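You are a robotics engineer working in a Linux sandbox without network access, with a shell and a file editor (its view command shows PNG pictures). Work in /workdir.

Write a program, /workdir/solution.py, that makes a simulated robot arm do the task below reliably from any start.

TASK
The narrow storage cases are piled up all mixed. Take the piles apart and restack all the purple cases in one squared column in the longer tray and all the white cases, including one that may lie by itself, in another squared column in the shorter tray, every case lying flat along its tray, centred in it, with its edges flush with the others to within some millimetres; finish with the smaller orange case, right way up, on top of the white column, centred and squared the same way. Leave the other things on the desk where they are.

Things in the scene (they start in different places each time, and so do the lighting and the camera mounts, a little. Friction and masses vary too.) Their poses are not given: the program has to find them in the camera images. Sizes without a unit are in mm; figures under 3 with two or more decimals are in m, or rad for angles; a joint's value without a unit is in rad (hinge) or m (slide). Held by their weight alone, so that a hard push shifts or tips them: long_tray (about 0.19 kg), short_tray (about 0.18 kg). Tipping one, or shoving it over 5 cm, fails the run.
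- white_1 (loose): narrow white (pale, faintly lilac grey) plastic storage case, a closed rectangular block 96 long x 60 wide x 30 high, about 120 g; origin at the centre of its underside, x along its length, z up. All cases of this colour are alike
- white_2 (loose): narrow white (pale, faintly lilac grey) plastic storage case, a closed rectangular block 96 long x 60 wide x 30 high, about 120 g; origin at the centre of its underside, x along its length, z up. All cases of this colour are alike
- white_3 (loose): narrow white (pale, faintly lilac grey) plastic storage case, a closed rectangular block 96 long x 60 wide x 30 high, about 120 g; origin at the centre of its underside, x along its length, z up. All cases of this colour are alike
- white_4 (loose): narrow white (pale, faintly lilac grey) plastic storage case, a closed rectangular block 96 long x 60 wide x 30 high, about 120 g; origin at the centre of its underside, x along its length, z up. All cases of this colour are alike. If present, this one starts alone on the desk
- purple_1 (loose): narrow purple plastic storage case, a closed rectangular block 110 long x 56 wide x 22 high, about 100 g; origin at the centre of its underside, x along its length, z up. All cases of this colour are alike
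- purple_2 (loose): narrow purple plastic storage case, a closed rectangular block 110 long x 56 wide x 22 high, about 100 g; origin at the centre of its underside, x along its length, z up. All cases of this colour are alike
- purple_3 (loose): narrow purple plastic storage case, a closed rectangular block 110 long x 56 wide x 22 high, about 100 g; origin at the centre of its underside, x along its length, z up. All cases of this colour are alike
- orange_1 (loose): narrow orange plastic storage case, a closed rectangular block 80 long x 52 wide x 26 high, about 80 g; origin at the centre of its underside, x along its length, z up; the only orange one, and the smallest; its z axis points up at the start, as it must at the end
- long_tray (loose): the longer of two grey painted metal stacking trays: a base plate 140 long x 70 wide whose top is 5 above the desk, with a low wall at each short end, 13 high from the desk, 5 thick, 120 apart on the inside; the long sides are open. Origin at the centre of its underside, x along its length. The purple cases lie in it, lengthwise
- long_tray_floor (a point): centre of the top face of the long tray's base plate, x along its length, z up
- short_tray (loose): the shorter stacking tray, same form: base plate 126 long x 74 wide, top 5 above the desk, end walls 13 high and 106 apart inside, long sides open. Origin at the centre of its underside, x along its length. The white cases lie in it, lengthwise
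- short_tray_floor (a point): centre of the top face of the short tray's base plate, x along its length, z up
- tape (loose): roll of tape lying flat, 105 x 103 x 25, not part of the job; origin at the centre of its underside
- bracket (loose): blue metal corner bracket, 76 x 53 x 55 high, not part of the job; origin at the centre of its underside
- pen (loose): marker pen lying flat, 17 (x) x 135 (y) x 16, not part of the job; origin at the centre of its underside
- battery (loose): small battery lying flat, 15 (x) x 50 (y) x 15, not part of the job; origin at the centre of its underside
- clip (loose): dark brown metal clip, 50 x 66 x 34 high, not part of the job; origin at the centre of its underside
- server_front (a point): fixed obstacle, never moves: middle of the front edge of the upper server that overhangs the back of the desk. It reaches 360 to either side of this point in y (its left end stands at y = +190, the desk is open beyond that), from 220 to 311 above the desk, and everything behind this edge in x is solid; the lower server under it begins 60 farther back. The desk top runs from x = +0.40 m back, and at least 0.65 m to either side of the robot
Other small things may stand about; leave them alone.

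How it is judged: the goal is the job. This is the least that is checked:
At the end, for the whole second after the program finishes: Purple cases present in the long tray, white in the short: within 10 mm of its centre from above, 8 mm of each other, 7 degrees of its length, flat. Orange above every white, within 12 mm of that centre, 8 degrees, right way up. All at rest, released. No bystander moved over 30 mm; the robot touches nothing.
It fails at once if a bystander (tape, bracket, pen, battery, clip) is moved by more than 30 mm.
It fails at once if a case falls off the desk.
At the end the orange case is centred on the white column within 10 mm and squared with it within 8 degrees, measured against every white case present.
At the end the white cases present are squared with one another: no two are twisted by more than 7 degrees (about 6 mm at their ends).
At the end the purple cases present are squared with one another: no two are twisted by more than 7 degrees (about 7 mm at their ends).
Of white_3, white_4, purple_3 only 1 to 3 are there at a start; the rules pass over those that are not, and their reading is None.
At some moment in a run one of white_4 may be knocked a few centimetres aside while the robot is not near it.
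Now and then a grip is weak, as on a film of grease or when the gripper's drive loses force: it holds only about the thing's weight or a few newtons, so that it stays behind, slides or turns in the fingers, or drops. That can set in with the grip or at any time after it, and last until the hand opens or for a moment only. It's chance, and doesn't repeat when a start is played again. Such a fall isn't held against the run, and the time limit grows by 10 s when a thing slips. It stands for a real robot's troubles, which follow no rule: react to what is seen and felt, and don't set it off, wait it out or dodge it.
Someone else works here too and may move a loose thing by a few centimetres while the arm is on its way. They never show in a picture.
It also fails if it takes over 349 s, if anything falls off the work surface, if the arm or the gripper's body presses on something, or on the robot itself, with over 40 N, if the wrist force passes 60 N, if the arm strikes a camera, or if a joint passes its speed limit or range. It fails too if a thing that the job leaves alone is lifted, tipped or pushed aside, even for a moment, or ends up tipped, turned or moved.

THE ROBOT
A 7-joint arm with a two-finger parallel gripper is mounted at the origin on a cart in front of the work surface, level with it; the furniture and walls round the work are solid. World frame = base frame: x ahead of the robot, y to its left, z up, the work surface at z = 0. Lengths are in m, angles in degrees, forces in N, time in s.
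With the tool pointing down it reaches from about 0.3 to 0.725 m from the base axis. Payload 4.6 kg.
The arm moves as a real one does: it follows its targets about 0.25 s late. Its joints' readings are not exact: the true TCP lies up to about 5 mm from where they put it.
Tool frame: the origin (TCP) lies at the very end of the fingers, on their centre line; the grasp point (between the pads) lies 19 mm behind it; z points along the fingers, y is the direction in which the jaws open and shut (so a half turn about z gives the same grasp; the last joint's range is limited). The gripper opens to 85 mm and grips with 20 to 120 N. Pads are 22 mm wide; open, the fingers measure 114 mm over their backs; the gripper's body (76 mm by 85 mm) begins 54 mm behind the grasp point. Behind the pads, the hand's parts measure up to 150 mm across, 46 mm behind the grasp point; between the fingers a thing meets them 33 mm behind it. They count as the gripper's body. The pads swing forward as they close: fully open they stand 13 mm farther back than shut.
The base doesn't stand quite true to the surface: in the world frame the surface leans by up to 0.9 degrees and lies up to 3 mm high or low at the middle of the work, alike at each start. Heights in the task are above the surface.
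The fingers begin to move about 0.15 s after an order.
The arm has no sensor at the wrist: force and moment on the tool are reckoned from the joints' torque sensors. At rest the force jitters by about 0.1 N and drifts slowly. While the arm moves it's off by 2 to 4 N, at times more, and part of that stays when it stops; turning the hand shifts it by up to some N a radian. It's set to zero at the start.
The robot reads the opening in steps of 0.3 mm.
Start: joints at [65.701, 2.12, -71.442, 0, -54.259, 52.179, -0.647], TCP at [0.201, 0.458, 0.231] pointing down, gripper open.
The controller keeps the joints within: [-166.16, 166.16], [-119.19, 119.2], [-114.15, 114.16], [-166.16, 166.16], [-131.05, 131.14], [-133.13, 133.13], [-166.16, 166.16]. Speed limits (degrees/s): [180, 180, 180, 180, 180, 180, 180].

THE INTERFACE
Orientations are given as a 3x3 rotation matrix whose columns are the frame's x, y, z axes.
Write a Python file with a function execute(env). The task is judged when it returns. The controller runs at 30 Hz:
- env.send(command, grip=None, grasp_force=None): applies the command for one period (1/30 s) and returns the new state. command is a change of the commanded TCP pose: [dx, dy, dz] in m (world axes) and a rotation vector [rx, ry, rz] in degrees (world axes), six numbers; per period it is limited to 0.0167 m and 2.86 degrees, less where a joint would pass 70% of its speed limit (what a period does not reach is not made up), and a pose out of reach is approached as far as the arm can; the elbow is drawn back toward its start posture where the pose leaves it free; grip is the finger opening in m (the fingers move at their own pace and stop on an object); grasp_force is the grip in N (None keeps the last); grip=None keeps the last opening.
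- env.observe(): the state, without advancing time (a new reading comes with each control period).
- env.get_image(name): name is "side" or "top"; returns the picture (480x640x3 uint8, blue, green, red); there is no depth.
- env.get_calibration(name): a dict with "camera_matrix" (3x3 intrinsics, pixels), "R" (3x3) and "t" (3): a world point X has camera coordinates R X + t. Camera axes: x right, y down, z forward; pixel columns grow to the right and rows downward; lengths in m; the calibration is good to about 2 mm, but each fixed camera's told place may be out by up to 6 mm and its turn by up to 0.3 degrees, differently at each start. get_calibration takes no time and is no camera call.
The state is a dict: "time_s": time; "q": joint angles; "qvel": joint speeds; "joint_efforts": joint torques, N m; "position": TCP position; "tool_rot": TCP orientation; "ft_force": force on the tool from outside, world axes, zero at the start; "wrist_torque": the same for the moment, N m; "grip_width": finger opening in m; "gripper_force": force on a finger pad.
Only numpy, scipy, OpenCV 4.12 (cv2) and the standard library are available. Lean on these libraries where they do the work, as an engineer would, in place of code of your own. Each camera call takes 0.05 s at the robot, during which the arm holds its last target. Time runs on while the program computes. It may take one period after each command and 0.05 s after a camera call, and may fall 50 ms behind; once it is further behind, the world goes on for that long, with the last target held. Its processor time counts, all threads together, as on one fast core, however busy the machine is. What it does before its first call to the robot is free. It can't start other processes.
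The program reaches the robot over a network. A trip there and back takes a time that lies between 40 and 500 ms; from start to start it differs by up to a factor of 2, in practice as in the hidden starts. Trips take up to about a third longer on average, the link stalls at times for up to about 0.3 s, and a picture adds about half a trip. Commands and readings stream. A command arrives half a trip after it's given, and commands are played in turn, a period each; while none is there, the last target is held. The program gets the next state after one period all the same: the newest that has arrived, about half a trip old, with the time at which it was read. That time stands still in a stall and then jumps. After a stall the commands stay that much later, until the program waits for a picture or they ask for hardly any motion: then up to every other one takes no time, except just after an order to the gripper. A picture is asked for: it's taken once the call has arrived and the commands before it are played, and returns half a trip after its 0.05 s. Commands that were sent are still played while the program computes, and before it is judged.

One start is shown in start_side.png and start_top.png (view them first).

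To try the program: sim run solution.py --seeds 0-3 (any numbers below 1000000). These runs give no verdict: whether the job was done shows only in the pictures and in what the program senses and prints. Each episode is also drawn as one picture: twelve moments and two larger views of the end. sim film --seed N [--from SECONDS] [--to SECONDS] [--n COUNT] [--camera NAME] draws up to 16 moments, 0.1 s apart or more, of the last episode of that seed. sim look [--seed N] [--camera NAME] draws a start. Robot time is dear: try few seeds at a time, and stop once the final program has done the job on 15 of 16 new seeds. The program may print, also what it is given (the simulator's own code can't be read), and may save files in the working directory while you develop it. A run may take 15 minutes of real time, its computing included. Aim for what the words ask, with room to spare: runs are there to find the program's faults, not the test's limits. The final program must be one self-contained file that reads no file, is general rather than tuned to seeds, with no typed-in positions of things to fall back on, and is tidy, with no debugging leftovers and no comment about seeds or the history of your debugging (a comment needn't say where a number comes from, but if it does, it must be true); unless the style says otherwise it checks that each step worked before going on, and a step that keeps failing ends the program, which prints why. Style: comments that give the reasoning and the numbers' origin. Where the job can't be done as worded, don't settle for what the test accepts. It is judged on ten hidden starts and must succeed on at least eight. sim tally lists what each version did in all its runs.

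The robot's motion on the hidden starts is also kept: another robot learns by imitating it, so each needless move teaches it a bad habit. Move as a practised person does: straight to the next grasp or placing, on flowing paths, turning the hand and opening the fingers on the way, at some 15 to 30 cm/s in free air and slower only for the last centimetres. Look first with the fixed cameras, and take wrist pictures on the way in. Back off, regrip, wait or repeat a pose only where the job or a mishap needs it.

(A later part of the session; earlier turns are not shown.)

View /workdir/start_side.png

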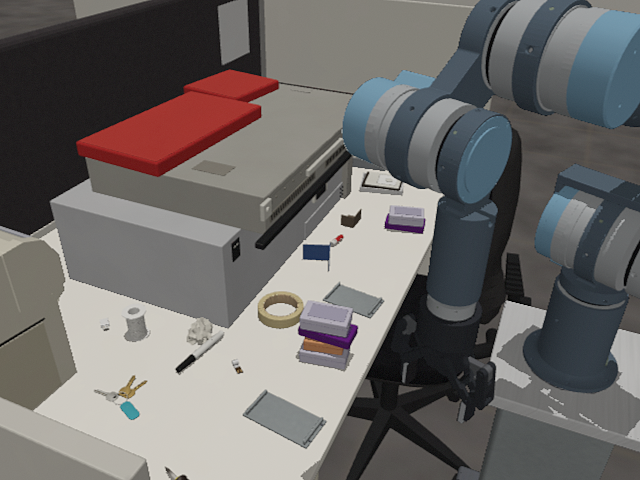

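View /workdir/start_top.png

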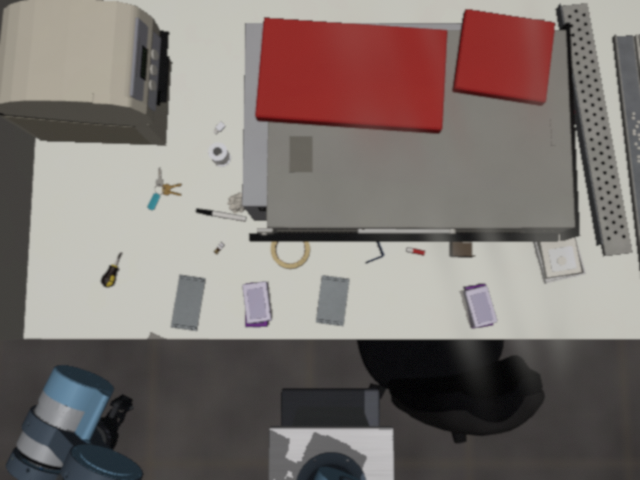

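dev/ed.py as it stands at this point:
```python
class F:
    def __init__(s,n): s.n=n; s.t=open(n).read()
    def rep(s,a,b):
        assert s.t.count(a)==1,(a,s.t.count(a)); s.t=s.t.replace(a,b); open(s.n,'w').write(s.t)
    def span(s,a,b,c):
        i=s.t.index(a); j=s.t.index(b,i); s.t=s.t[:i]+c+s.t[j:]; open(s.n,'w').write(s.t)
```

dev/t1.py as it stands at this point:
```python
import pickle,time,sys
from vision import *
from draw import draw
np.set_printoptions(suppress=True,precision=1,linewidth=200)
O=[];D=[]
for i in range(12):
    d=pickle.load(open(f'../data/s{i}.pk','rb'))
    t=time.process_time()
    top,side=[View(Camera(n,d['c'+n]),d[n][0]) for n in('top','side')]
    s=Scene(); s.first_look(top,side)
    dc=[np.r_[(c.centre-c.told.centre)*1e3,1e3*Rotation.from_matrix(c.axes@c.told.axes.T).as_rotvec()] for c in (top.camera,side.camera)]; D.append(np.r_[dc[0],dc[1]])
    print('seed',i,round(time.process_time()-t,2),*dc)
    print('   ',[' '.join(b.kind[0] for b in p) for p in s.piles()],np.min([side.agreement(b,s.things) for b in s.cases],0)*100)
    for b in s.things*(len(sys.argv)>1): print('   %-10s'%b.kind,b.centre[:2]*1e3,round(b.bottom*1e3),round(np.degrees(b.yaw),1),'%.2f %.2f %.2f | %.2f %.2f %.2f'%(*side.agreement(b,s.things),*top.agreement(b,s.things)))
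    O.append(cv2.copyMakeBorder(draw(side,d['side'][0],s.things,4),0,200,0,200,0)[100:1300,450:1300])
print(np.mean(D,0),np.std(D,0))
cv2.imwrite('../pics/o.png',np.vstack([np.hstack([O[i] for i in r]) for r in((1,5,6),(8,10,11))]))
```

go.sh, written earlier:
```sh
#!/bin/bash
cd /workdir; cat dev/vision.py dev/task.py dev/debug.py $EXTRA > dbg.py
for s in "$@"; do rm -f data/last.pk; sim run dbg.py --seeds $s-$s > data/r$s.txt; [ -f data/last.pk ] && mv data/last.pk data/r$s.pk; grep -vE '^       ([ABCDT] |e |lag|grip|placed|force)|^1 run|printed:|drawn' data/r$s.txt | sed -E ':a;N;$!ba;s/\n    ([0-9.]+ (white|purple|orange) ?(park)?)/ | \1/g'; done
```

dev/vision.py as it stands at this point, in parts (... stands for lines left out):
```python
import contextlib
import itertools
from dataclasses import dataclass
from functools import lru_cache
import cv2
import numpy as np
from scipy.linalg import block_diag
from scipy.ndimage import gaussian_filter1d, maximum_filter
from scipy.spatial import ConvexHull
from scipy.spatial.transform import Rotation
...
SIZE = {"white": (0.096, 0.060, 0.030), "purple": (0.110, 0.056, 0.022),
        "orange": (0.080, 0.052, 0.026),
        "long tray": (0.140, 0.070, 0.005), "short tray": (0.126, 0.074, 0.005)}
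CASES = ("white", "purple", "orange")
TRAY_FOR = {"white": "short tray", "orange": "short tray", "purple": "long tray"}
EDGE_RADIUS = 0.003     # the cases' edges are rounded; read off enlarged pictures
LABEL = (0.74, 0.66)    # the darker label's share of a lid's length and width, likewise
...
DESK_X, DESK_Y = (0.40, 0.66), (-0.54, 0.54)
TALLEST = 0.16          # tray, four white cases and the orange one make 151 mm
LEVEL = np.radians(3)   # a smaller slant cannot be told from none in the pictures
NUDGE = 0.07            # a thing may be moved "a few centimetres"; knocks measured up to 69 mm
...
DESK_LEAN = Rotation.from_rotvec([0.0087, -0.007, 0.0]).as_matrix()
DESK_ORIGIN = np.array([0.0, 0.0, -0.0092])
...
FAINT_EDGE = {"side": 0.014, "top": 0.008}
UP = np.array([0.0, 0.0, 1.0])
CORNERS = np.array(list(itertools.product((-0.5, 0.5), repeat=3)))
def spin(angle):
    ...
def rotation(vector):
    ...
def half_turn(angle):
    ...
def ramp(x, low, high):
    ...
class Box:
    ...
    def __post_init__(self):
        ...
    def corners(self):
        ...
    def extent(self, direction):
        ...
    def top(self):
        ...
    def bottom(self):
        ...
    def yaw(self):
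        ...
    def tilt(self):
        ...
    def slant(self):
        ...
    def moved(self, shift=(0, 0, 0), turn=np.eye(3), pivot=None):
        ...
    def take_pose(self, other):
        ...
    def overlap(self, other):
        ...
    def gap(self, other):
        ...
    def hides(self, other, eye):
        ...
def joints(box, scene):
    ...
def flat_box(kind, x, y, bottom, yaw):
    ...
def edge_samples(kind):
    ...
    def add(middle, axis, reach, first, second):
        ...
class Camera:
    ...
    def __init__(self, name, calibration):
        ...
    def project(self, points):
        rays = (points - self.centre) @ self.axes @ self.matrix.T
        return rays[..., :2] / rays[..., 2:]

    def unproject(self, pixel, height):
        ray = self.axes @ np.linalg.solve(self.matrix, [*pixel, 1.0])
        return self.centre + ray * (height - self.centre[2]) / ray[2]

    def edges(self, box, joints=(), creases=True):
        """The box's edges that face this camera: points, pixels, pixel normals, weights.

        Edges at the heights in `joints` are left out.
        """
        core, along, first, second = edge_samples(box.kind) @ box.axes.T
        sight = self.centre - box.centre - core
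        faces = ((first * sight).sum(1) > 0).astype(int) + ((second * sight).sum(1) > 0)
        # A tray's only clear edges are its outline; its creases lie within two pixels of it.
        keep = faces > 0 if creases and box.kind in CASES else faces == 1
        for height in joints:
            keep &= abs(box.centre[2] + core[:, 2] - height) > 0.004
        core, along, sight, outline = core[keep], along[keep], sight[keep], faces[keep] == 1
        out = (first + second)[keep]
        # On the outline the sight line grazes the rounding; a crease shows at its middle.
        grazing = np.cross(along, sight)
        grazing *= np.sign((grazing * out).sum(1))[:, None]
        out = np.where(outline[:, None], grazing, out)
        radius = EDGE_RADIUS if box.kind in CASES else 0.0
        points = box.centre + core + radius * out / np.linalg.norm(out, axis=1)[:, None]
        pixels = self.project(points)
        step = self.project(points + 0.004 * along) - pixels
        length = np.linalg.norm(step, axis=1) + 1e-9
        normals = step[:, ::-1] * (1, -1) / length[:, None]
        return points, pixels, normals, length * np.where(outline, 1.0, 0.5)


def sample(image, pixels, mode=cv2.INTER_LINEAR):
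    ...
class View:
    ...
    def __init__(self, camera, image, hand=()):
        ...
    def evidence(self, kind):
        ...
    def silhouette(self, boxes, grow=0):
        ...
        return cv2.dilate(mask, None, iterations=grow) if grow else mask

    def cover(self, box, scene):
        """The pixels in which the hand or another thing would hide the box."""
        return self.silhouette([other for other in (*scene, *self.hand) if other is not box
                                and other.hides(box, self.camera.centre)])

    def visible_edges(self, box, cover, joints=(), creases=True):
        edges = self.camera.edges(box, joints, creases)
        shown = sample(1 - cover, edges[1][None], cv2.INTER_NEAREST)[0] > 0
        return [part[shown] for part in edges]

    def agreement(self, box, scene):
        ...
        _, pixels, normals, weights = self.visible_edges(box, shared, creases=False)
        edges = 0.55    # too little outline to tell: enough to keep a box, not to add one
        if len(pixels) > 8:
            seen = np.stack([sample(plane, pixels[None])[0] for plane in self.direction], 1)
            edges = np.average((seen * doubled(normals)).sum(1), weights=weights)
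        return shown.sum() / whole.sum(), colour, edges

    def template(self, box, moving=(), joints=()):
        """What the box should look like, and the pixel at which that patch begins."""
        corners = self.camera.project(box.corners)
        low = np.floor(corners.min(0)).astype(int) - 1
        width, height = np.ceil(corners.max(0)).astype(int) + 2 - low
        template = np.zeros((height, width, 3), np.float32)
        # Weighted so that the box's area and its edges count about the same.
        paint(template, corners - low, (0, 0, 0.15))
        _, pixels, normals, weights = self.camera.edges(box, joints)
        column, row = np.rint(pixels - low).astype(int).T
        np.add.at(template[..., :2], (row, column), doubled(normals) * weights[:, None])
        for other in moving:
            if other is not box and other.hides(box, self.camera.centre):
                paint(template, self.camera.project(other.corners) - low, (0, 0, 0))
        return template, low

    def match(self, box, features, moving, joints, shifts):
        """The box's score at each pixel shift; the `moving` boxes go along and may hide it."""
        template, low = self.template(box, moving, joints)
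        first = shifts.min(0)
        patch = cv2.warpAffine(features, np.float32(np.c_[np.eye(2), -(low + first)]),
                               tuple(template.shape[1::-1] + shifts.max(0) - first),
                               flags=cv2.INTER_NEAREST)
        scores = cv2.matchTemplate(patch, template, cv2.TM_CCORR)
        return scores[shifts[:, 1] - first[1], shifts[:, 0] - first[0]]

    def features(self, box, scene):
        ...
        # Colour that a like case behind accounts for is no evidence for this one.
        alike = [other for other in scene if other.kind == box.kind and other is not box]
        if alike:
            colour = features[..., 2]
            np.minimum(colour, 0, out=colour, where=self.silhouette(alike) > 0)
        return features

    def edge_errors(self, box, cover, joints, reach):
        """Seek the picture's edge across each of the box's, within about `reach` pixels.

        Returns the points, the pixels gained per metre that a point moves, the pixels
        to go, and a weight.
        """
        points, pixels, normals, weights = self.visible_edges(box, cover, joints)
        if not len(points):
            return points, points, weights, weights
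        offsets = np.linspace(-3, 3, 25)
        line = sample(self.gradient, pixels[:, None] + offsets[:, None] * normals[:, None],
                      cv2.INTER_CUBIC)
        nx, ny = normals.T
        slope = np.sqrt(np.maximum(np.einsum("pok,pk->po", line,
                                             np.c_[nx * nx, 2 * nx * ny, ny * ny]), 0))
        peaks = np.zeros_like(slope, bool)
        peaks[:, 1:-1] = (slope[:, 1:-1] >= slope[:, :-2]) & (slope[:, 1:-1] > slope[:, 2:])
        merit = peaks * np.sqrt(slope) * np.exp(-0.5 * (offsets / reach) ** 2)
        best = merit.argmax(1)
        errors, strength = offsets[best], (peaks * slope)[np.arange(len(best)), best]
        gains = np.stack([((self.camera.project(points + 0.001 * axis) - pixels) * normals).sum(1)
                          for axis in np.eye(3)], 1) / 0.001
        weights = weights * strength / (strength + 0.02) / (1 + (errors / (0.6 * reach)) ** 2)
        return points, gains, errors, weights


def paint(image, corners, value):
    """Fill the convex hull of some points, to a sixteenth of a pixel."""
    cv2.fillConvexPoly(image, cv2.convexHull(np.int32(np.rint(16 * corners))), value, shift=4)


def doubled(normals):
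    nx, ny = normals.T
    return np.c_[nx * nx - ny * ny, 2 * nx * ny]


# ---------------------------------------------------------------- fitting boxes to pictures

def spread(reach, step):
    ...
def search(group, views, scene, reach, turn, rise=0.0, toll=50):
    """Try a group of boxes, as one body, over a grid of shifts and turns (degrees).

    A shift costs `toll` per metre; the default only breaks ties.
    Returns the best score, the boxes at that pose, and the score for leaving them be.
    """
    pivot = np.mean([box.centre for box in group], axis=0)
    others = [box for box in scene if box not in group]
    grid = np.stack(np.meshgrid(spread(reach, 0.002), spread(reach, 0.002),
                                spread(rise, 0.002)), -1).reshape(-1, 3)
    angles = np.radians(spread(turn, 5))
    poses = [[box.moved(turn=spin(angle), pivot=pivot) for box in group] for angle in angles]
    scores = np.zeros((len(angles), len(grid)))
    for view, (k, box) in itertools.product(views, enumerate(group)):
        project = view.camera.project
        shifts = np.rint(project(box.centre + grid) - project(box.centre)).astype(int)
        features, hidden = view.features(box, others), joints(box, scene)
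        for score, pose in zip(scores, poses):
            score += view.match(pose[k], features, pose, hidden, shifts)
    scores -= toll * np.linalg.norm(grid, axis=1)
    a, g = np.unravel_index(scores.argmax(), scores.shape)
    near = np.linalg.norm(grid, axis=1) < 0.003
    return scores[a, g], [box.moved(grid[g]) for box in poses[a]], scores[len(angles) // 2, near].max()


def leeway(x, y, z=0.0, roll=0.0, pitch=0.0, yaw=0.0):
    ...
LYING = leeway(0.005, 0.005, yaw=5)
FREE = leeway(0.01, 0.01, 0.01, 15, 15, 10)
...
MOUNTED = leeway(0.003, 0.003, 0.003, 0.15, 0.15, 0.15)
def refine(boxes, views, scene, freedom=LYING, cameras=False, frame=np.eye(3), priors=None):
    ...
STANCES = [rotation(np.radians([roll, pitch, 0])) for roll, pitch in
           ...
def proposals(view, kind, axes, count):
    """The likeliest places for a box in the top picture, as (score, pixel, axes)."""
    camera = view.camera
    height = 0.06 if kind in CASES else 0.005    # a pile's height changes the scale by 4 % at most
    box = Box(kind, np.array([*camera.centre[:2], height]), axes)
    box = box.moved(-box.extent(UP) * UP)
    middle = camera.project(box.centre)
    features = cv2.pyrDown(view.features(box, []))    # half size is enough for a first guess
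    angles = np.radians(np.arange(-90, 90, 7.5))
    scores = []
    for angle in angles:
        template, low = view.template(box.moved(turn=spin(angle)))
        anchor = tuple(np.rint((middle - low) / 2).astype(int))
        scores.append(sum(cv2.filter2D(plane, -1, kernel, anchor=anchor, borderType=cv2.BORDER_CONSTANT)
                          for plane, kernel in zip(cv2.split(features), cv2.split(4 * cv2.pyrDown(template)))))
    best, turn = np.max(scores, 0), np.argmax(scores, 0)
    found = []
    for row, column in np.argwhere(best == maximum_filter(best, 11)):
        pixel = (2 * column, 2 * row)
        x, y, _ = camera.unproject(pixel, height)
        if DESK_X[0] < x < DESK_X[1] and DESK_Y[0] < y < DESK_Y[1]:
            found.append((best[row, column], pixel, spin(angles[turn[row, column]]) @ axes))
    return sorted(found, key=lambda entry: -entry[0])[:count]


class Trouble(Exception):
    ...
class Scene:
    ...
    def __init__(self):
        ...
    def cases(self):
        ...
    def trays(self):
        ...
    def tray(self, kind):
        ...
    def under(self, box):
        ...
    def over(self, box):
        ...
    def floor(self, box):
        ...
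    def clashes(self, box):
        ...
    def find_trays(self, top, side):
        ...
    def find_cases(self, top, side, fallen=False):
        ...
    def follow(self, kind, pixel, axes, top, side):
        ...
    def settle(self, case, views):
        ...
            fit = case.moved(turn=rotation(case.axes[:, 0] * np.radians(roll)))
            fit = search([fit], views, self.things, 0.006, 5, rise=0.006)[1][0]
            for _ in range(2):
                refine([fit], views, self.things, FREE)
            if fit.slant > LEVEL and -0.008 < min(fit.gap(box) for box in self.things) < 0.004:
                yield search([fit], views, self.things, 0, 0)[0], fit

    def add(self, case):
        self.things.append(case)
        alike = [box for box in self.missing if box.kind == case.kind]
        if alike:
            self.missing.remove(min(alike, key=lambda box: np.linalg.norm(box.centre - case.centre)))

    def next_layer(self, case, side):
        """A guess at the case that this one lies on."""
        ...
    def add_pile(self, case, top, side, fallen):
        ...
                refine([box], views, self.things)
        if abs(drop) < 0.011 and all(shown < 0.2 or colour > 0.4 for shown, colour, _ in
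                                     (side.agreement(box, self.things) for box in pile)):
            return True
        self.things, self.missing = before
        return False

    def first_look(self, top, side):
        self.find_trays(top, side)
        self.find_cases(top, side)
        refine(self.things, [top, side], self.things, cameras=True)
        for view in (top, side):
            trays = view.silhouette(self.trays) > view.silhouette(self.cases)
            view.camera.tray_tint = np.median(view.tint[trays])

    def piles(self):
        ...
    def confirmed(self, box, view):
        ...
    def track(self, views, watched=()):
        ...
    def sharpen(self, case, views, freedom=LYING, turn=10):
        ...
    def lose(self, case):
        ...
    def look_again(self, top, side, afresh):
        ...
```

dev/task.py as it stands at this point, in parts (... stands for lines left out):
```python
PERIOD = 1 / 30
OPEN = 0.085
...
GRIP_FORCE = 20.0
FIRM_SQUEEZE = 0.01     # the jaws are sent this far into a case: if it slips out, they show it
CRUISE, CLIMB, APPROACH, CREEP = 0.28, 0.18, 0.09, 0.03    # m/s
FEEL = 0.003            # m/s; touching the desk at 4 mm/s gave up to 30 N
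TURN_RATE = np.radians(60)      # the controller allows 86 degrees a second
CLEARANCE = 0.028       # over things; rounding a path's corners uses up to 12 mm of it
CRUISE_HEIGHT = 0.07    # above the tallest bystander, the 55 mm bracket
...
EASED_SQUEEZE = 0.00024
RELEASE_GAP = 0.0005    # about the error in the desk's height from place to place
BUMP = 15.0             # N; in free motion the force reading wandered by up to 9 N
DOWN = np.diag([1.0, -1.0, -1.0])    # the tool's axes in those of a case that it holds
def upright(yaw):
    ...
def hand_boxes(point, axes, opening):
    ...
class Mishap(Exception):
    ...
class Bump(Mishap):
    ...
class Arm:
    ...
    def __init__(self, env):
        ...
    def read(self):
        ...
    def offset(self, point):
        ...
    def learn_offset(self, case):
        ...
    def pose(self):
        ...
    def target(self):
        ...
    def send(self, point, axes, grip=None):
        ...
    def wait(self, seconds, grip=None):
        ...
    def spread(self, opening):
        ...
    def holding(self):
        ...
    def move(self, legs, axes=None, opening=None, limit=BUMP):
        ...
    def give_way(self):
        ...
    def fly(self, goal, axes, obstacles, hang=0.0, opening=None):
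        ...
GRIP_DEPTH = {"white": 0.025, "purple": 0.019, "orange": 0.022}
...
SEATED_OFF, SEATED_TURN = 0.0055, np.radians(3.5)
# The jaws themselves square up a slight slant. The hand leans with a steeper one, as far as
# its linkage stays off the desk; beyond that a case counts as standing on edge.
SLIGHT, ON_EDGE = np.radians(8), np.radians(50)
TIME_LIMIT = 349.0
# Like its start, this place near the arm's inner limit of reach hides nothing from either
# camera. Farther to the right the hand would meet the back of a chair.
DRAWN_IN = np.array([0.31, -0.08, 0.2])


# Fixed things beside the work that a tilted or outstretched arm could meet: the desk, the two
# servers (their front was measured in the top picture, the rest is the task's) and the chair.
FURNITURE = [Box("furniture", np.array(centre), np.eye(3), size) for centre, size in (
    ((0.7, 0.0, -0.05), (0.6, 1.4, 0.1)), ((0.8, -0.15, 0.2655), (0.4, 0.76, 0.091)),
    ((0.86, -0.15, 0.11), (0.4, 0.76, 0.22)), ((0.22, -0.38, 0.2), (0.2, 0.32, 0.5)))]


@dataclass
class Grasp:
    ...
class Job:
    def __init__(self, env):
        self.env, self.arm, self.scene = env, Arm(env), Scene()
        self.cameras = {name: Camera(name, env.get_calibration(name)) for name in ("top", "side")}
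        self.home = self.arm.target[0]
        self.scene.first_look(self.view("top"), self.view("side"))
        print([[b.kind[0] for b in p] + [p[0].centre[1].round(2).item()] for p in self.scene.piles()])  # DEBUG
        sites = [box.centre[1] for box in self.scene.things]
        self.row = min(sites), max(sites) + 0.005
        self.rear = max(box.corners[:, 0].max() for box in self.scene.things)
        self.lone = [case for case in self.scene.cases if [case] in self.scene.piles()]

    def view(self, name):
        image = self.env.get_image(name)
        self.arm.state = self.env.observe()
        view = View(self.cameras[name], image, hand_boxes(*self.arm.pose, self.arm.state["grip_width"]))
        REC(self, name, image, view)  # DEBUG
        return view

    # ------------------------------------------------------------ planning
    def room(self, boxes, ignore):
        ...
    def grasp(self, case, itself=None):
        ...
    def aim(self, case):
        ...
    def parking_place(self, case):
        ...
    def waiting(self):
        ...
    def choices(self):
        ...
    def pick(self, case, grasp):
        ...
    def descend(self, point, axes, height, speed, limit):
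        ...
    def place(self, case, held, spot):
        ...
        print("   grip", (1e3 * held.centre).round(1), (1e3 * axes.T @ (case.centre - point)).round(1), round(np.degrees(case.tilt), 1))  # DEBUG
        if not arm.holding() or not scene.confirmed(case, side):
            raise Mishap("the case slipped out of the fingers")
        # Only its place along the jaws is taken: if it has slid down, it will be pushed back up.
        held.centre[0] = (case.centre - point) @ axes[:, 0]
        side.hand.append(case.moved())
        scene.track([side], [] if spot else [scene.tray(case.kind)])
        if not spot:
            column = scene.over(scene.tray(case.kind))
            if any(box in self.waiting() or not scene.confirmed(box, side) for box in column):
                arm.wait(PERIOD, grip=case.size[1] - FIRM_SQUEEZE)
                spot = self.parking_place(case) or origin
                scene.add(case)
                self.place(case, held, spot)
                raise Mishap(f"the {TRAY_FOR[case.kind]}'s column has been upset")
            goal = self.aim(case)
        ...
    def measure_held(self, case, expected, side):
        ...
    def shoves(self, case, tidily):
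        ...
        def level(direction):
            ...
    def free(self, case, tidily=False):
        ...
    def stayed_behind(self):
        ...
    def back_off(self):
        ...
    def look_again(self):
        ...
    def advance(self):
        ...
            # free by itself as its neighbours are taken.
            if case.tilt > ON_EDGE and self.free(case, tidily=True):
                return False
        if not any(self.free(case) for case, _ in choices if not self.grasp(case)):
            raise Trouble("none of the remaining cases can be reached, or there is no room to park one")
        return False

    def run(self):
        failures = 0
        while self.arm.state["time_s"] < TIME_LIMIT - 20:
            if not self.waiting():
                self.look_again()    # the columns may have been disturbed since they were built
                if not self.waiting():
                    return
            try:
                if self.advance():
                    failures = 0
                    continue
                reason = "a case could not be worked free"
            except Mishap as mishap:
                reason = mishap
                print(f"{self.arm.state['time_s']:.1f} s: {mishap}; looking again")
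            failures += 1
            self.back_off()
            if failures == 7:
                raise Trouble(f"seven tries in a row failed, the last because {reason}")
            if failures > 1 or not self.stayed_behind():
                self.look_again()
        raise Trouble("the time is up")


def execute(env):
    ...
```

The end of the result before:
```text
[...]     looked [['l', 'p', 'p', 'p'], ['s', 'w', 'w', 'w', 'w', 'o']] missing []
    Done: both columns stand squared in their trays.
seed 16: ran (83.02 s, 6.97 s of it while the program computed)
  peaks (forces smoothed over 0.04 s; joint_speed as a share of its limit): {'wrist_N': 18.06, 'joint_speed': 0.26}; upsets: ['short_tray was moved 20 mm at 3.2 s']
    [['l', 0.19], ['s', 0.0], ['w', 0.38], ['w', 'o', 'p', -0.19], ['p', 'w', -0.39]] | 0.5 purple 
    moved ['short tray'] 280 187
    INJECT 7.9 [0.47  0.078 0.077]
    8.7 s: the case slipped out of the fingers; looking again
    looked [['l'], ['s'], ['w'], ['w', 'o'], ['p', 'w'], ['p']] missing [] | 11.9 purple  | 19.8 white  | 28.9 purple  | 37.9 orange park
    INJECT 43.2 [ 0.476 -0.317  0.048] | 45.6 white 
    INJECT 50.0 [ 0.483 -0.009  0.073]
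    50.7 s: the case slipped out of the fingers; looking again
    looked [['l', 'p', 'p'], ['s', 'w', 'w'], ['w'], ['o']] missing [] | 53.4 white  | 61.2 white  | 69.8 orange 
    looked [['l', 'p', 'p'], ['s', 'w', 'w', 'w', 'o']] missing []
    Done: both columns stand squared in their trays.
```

```bash
cd /workdir/dev; cat > lone.py <<'E'
_ch=Job.choices
def _c(self):
    l=self.lone; self.lone=[]
    try: m=_ch(self)
    finally: self.lone=l
    n=len(self.scene.over(self.scene.tray('white')))
    return sorted(m,key=lambda x:not(x[0] in l and n==1)) 
Job.choices=_c
E
EXTRA=dev/lone.py ./go.sh 15 10
```

```text
seed 15: ran (60.63 s, 17.86 s of it while the program computed)
  peaks (forces smoothed over 0.04 s; joint_speed as a share of its limit): {'wrist_N': 23.65, 'joint_speed': 0.35}; upsets: ['white_4 knocked at 30.6 s']
    [['l', -0.18], ['s', -0.38], ['w', 'o', 'p', 'w', 0.39], ['p', 'w', 'p', 0.01], ['w', 0.19]] | 0.5 white  | 11.4 white  | 21.1 purple  | 29.0 white 
    39.7 s: the short tray's column has been upset; looking again
    looked [['l', 'p'], ['s', 'w'], ['w', 'o', 'p'], ['p'], ['w']] missing ['white']
    looked [['l', 'p'], ['s', 'w'], ['w', 'o', 'p'], ['p'], ['w']] missing ['white']
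    looked [['l', 'p'], ['s', 'w'], ['w', 'o', 'p'], ['p'], ['w']] missing ['white']
    Stopped: a white case is nowhere to be seen.
seed 10: ran (86.71 s, 6.21 s of it while the program computed)
  peaks (forces smoothed over 0.04 s; joint_speed as a share of its limit): {'wrist_N': 23.64, 'joint_speed': 0.28}; upsets: ['white_4 knocked at 53.5 s']
    [['l', 0.38], ['s', 0.01], ['w', 0.19], ['w', 'o', 'p', 'w', -0.18], ['p', 'w', 'p', -0.36]] | 0.5 white  | 9.2 white  | 16.5 purple  | 24.8 purple 
    moved ['purple', 'white', 'purple'] 378 339 | 36.0 white  | 46.0 purple  | 56.0 orange park | 64.3 white 
    67.7 s: the grip feels weak; gripping again | 72.6 orange 
    looked [['l', 'p', 'p', 'p'], ['s', 'w', 'w', 'w', 'w', 'o']] missing []
    Done: both columns stand squared in their trays.
```

```bash
cd /workdir; tail -32 data/r15.txt; cat dev/full.py dev/lk.py; cd dev; python full.py 15 45
```

View /workdir/pics/f.png

```text
       A [457.5   4.3  63. ] -14.2 [0.86 0.86 0.9 ]
       grasp [ 0. -0. -8.] 0.085
       force 19.7 [-0.1 -1.7  8.9]
       B [457.7   3.6  63. ] -14.5 [0.6  0.86 0.93]
       e 1.0 1.9
       C [ 467.6 -176.7   45. ] 8.5 [0.69 0.86 0.97]
       grip [ 0.9  0.  -7.5] [ 1.7  0.1 -7.5] 0.0
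       eased 9.4
       D [ 467.5 -181.9   16. ] 9.6 [0.67 0.88 0.97]
       placed off [-0.2  0.4 -0. ] 0.6 [-0.2 -1.6  2.6]
       e 1.9 1.6
    29.0 white 
       A [463.    5.5  37. ] -11.5 [0.88 0.83 0.93]
       grasp [ -0.   0. -10.] 0.085
       force 20.5 [-3.2 -2.2 18.7]
       B [462.9   6.2  37. ] -11.4 [0.56 0.81 0.89]
       e 2.0 1.6
       C [ 464.8 -371.6  112.1] 10.0 [0.69 0.85 0.85]
       grip [-0.7 -0.  -9.5] [ 0.6 -0.  -8.9] 0.4
       C [464.7 129.   56.8] 0.3 [0.48 0.81 0.91]
       grip [ 0.6 -0.  -9.5] [ -0.6   0.1 -11.4] 0.0
       eased 10.9
       D [466.4 139.2  15. ] -0.0 [0.51 0.82 0.93]
       placed off [ 0.7  0.3 -0. ] -0.0 [ 1.1 -1.4  3.4]
       e 2.5 2.4
    39.7 s: the short tray's column has been upset; looking again
    looked [['l', 'p'], ['s', 'w'], ['w', 'o', 'p'], ['p'], ['w']] missing ['white']
    looked [['l', 'p'], ['s', 'w'], ['w', 'o', 'p'], ['p'], ['w']] missing ['white']
    looked [['l', 'p'], ['s', 'w'], ['w', 'o', 'p'], ['p'], ['w']] missing ['white']
    Stopped: a white case is nowhere to be seen.
seed 15 drawn, picture: /workdir/pics/film_49_15.png
1 run
from rp import *
R=load(sys.argv[1]); t=float(sys.argv[2]); i=min((k for k in range(len(R)) if R[k]['name']=='top'),key=lambda k:abs(R[k]['t']-t))
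th=[Box(*b) for b in R[min(i+2,len(R)-1)]['things']]
a,b=[draw(mk(r)[0],r['image'],th,3) for r in R[i:i+2]]
w=max(a.shape[1],b.shape[1]); cv2.imwrite('../pics/f.png',np.vstack([cv2.copyMakeBorder(x,0,0,0,w-x.shape[1],0) for x in (a,b)]))
for x in th: print(x.kind,(x.centre*1e3).round(),round(np.degrees(x.yaw)),round(np.degrees(x.tilt)))
from rp import *
import time
def looks(seed):
    R=load(seed)
    return [(R[i],R[i+1],R[i+2] if i+2<len(R) else None) for i in range(2,len(R)-1) if R[i]['name']=='top']
def replay(a,b):
    top,th=mk(a); side,_=mk(b); s=Scene(); s.things=th; s.missing=[Box(*x) for x in a.get("missing",[])]
    t=time.process_time(); s.look_again(top,side,False); s.missing and s.look_again(top,side,True); return s,top,side,time.process_time()-t
if __name__=='__main__':
    T=[]
    for arg in sys.argv[1:]:
        seed,*ts=arg.split(':')
        for a,b,c in looks(seed):
            if ts and min(abs(a['t']-float(x)) for x in ts)>2.5: continue
            s,top,side,dt=replay(a,b)
            print(seed,round(a['t']),[[x.kind[0]+str(round(np.degrees(x.tilt)) or '') for x in p] for p in s.piles()],[x.kind for x in s.missing],round(dt,1))
            odd=[x for x in s.cases if x.tilt>LEVEL] or s.missing
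            for x in odd[:2]:
                ims=[]
                for v,r in ((top,a),(side,b)):
                    p=(v.camera.project(x.centre)*5).astype(int); im=cv2.copyMakeBorder(draw(v,r['image'],s.things,5),200,200,200,200,0)
                    ims.append(im[p[1]:p[1]+400,p[0]+35:p[0]+365].copy())
                im=np.vstack(ims); cv2.putText(im,'%s %.0f'%(seed,a['t']),(5,25),0,.8,(0,0,255),2); T.append(im)
    if T:
        T=T[:12]; T+=[T[0]*0]*(-len(T)%6); cv2.imwrite('../pics/o.png',np.vstack([np.hstack(T[i:i+6]) for i in range(0,len(T),6)]))
long tray [ 468. -182.    3.] 9 0
short tray [ 464. -381.    3.] 10 0
purple [470. 392.  67.] 2 0
orange [472. 391.  43.] -6 0
white [471. 387.  15.] -13 0
purple [465.   8.  11.] -4 0
purple [ 468. -181.   16.] 9 0
white [466. 139.  15.] 0 0
white [ 464. -384.   20.] 10 0
```

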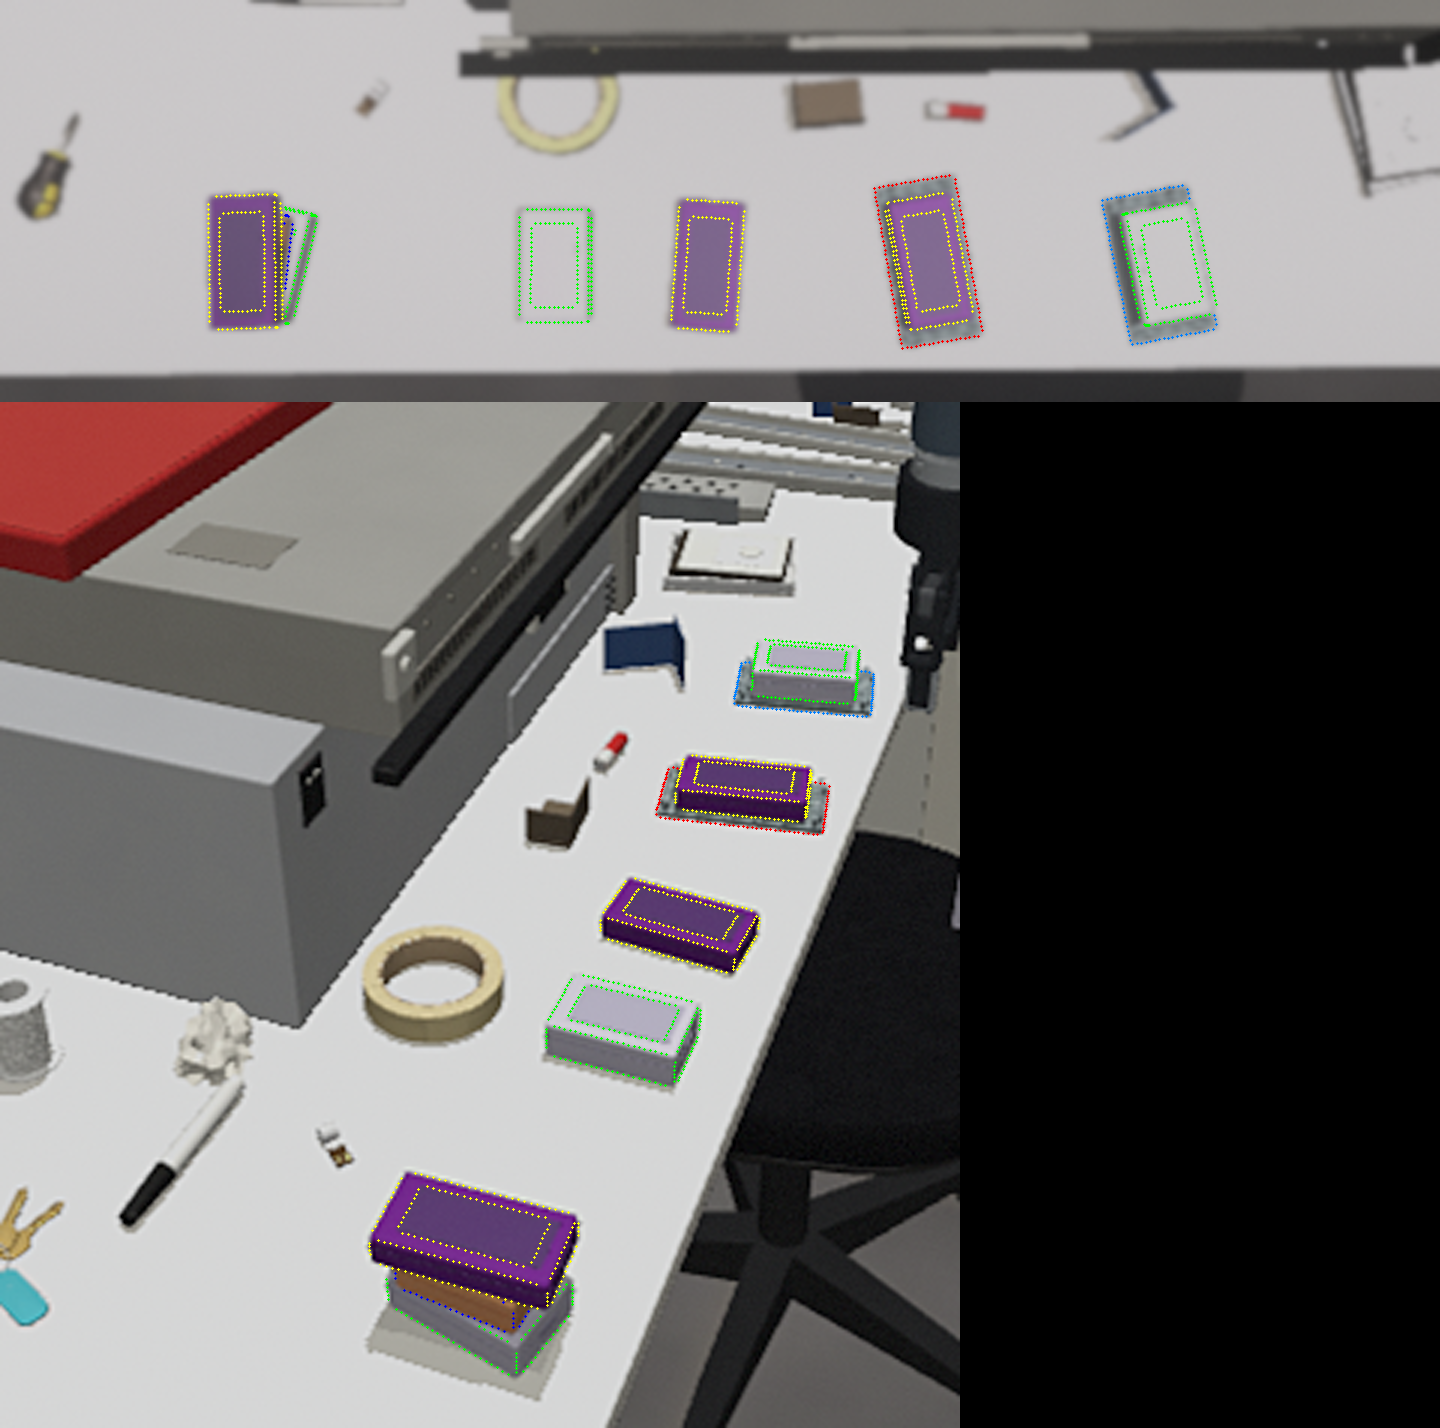

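```bash
cd /workdir/dev; cat > head.py <<'E'
"""Restack mixed piles of storage cases into two squared columns.

Seeing. The sizes of cases and trays are known, so each is fitted to the pictures as a box.
The top camera gives a pile's place and the side camera its layers. From then on the side
camera follows the work, since the arm hides it from the top one.

Planning. Uncovered cases go straight to their columns, the nearest first. The orange one
is parked on the desk if it covers another case before its own turn has come. The next move is
always chosen from the present map, so the same rule repairs whatever a mishap has undone.

Checking. Each move has a picture before the grasp (things may have been moved), one after it
(where is the case in the jaws?), one before setting down (has it slid, has the column moved?)
and one after the release. The jaws' width and the force on the hand are watched throughout.

Units are metres, seconds and newtons; angles are radians unless said otherwise.
"""
E
python - <<'E'
from ed import F
import re
v=F('vision.py')
v.t=open('head.py').read()+v.t
v.rep("""        if DESK_X[0] < x < DESK_X[1] and DESK_Y[0] < y < DESK_Y[1]:""",
"""        if front < x < DESK_X[1] and DESK_Y[0] < y < DESK_Y[1]:""")
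v.rep("""    found = []
    for row, column""","""    front = DESK_X[0] - 0.02 * (kind in CASES)    # a knock can leave a case jutting over the edge
    found = []
    for row, column""")
v.t=v.t.replace('spread(','either_way(')
v.rep("""def either_way(reach, step):
""",'''def either_way(reach, step):
    """Steps from -reach to +reach, with zero among them."""
''')
v.rep("""    grid = np.stack(np.meshgrid(either_way(reach, 0.002), either_way(reach, 0.002),
                                either_way(rise, 0.002)), -1).reshape(-1, 3)
""","""    # Steps of 2 mm and 5 degrees are each about a pixel, close enough for `refine` to finish.
    grid = np.stack(np.meshgrid(*(either_way(span, 0.002) for span in (reach, reach, rise))),
                    -1).reshape(-1, 3)
""")
for a,b in [("def edges(self, box, joints=()","def edges(self, box, skip=()"),("heights in `joints`","heights in `skip`"),("for height in joints:","for height in skip:"),
 ("def visible_edges(self, box, cover, joints=()","def visible_edges(self, box, cover, skip=()"),("edges(box, joints, creases)","edges(box, skip, creases)"),
 ("moving=(), joints=()","moving=(), skip=()"),("self.camera.edges(box, joints)","self.camera.edges(box, skip)"),("moving, joints, shifts","moving, skip, shifts"),
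 ("template(box, moving, joints)","template(box, moving, skip)"),("cover, joints, reach)","cover, skip, reach)"),("visible_edges(box, cover, joints)","visible_edges(box, cover, skip)")]: v.rep(a,b)
v.rep("features, hidden = view.features","features, skip = view.features"); v.rep("pose, hidden, shifts","pose, skip, shifts")
v.rep("""def doubled(normals):
""",'''def doubled(normals):
    """Directions as (cos, sin) of twice their angle, so that opposite ones are the same."""
''')
v.rep("""    def add(self, case):
""",'''    def add(self, case):
        """Put a case on the map; it accounts for the nearest missing one of its kind."""
''')
v.rep("""    def first_look(self, top, side):
""",'''    def first_look(self, top, side):
        """Map the desk, fit the cameras to all that was found, and note the trays' tint."""
''')
t=F('task.py')
t.rep("""        self.row = min(sites), max(sites) + 0.005
        self.rear = max(box.corners[:, 0].max() for box in self.scene.things)
""","""        # Piles and trays stand in a row with the bystanders behind it. All work is kept within
        # that row, so the bystanders need not be recognised.
        self.row = min(sites), max(sites) + 0.005
        self.rear = max(box.corners[:, 0].max() for box in self.scene.things)
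""")
t.rep("""    def view(self, name):
""",'''    def view(self, name):
        """Take a picture, noting where the hand is in it."""
''')
t.rep("""    def run(self):
""",'''    def run(self):
        """Move cases until a look with both cameras finds all of them in place."""
''')
t.rep("while self.arm.state[\"time_s\"] < TIME_LIMIT - 20:","while self.arm.state[\"time_s\"] < TIME_LIMIT - 20:    # a move takes about 10 s")
t.rep("DRAWN_IN = np.array([0.31, -0.08, 0.2])\n\n\n","DRAWN_IN = np.array([0.31, -0.08, 0.2])\n\n")
E
cat > build.sh <<'E'
#!/bin/bash
cd /workdir; cat dev/vision.py dev/task.py | grep -v '# DEBUG$' > solution.py
E
chmod +x build.sh; ./build.sh; cd ..; awk 'length>108{print FILENAME":"FNR": "length": "$0}' solution.py; python -m pyflakes solution.py; wc solution.py; cd dev; python t1.py | grep -v ^seed
```

```text
solution.py:499: 111:                           for plane, kernel in zip(cv2.split(features), cv2.split(4 * cv2.pyrDown(template)))))
solution.py:1011: 113:             if all(self.room(hand_boxes(point, axes, gap), itself or case) > margin for gap in (opening, width)):
solution.py:1135: 113:         goal, origin = spot or self.aim(case), flat_box(case.kind, *case.centre[:2], scene.floor(case), case.yaw)
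solution.py:1185: 109:         refine([seen], [side], [box for box in scene.things if box is not case], leeway(0.003, 0.002, yaw=2))
solution.py:1213: 109:             for clear, sign in itertools.product((True, False), (-1,) if case.kind == "orange" else (-1, 1)):
solution.py:1215: 125:                 landing = case.moved((case.extent(UP) + case.size[2] / 2) * ahead, rotation(np.cross(UP, ahead) * np.pi / 2))
 1354  8879 70160 solution.py
    ['l', 's', 'w', 'w o p', 'p w'] [35.4 78.2 87.6]
    ['l', 's', 'w o p w', 'p w p', 'w'] [28.4 73.2 90.8]
    ['l', 's', 'w', 'w o p', 'p w'] [25.7 76.5 90.4]
    ['l', 's', 'w o p', 'p w p'] [31.3 72.6 53.6]
    ['l', 's', 'w o p w', 'p w p', 'w'] [28.9 74.6 87.6]
    ['l', 's', 'w o p w', 'p w p', 'w'] [27.3 68.  82.8]
    ['l', 's', 'p w p', 'w o p w', 'w'] [29.4 76.4 89.4]
    ['l', 's', 'w o p', 'p w p'] [21.  53.2 78. ]
    ['l', 's', 'p w p', 'w', 'w o p w'] [25.  75.5 83.5]
    ['l', 's', 'w o p', 'p w', 'w'] [25.3 75.1 90.4]
    ['l', 's', 'w', 'w o p w', 'p w p'] [21.3 61.4 65.2]
    ['l', 's', 'w', 'w o p w', 'p w p'] [23.1 66.2 80. ]
[ 0.3 -0.4  0.7 -0.5 -0.3  0.4 -0.6  1.   1.2 -0.   0.4 -0.7] [0.7 0.5 2.  0.9 0.9 1.5 1.7 1.7 2.4 2.  1.5 1.5]
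```

```bash
cd /workdir/dev; python - <<'E'
from ed import F
v=F('vision.py'); t=F('task.py')
v.rep("""        scores.append(sum(cv2.filter2D(plane, -1, kernel, anchor=anchor, borderType=cv2.BORDER_CONSTANT)
                          for plane, kernel in zip(cv2.split(features), cv2.split(4 * cv2.pyrDown(template)))))
""","""        kernels = cv2.split(4 * cv2.pyrDown(template))
        scores.append(sum(cv2.filter2D(plane, -1, kernel, anchor=anchor, borderType=cv2.BORDER_CONSTANT)
                          for plane, kernel in zip(cv2.split(features), kernels)))
""")
v.rep("# Steps of 2 mm and 5 degrees are each about a pixel, close enough for `refine` to finish.","# Steps of 2 mm and 5 degrees leave an error of a pixel or so, which `refine` can take out.")
t.rep("""            if all(self.room(hand_boxes(point, axes, gap), itself or case) > margin for gap in (opening, width)):
""","""            if all(self.room(hand_boxes(point, axes, gap), itself or case) > margin
                   for gap in (opening, width)):
""")
t.rep("""        goal, origin = spot or self.aim(case), flat_box(case.kind, *case.centre[:2], scene.floor(case), case.yaw)
""","""        goal = spot or self.aim(case)
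        origin = flat_box(case.kind, *case.centre[:2], scene.floor(case), case.yaw)
""")
t.rep("""        refine([seen], [side], [box for box in scene.things if box is not case], leeway(0.003, 0.002, yaw=2))
""","""        others = [box for box in scene.things if box is not case]
        refine([seen], [side], others, leeway(0.003, 0.002, yaw=2))
""")
t.rep("""            for clear, sign in itertools.product((True, False), (-1,) if case.kind == "orange" else (-1, 1)):
""","""            signs = (-1,) if case.kind == "orange" else (-1, 1)
            for clear, sign in itertools.product((True, False), signs):
""")
t.rep("""case.size[2] / 2) * ahead, rotation(np.cross(UP, ahead) * np.pi / 2))""","""case.size[2] / 2) * ahead,
                                     rotation(np.cross(UP, ahead) * np.pi / 2))""")
t.span("# Fixed things beside the work","FURNITURE =","""# Fixed things that a tilted or outstretched arm could meet, as (centre, size): the desk, the two
# servers and the chair. The servers' front edge and the chair were read off pictures. The other
# figures are the task's, with 4 cm added at the servers' left end, where a rail sticks out.
""")
t.rep("""        if not spot:
            column = scene.over""","""        if not spot:
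            # Nothing is added to an upset column: the case is put aside until that is mended.
            column = scene.over""")
E
./build.sh; cd ..; python -m pyflakes solution.py; grep -n -i -E 'seed|debug|TODO' solution.py; md5sum solution.py; sim run solution.py --seeds 100-103
```

```text
d3e77c896c4ff7bee82943df09ead2ce  solution.py
seed 100: ran (58.73 s, 3.73 s of it while the program computed)
  peaks (forces smoothed over 0.04 s; joint_speed as a share of its limit): {'wrist_N': 17.66, 'joint_speed': 0.33}
  printed:
    Done: both columns stand squared in their trays.
seed 101: ran (80.82 s, 6.38 s of it while the program computed)
  peaks (forces smoothed over 0.04 s; joint_speed as a share of its limit): {'wrist_N': 19.02, 'joint_speed': 0.36}; upsets: ['white_4 knocked at 31.3 s']
  printed:
    44.6 s: the grip feels weak; gripping again
    Done: both columns stand squared in their trays.
seed 102: ran (142.79 s, 13.17 s of it while the program computed)
  peaks (forces smoothed over 0.04 s; joint_speed as a share of its limit): {'wrist_N': 20.42, 'joint_speed': 0.26}; upsets: ['short_tray was moved 26 mm at 15.9 s', 'white_4 knocked at 53.4 s']
  printed:
    61.0 s: the short tray's column has been upset; looking again
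    70.6 s: the case slipped out of the fingers; looking again
    82.0 s: the white case did not come to rest where it was put; looking again
    96.2 s: the short tray's column has been upset; looking again
    110.9 s: the short tray's column has been upset; looking again
    125.4 s: the short tray's column has been upset; looking again
    140.0 s: the short tray's column has been upset; looking again
    Stopped: seven tries in a row failed, the last because the short tray's column has been upset.
seed 103: ran (77.13 s, 4.38 s of it while the program computed)
  peaks (forces smoothed over 0.04 s; joint_speed as a share of its limit): {'wrist_N': 17.95, 'joint_speed': 0.24}; upsets: ['short_tray was moved 18 mm at 8.0 s', 'white_4 knocked at 34.2 s']
  printed:
    Done: both columns stand squared in their trays.
seed 100 drawn, picture: /workdir/pics/film_54_100.png
seed 101 drawn, picture: /workdir/pics/film_54_101.png
seed 102 drawn, picture: /workdir/pics/film_54_102.png
seed 103 drawn, picture: /workdir/pics/film_54_103.png
4 run
```

View /workdir/pics/film_54_102.png

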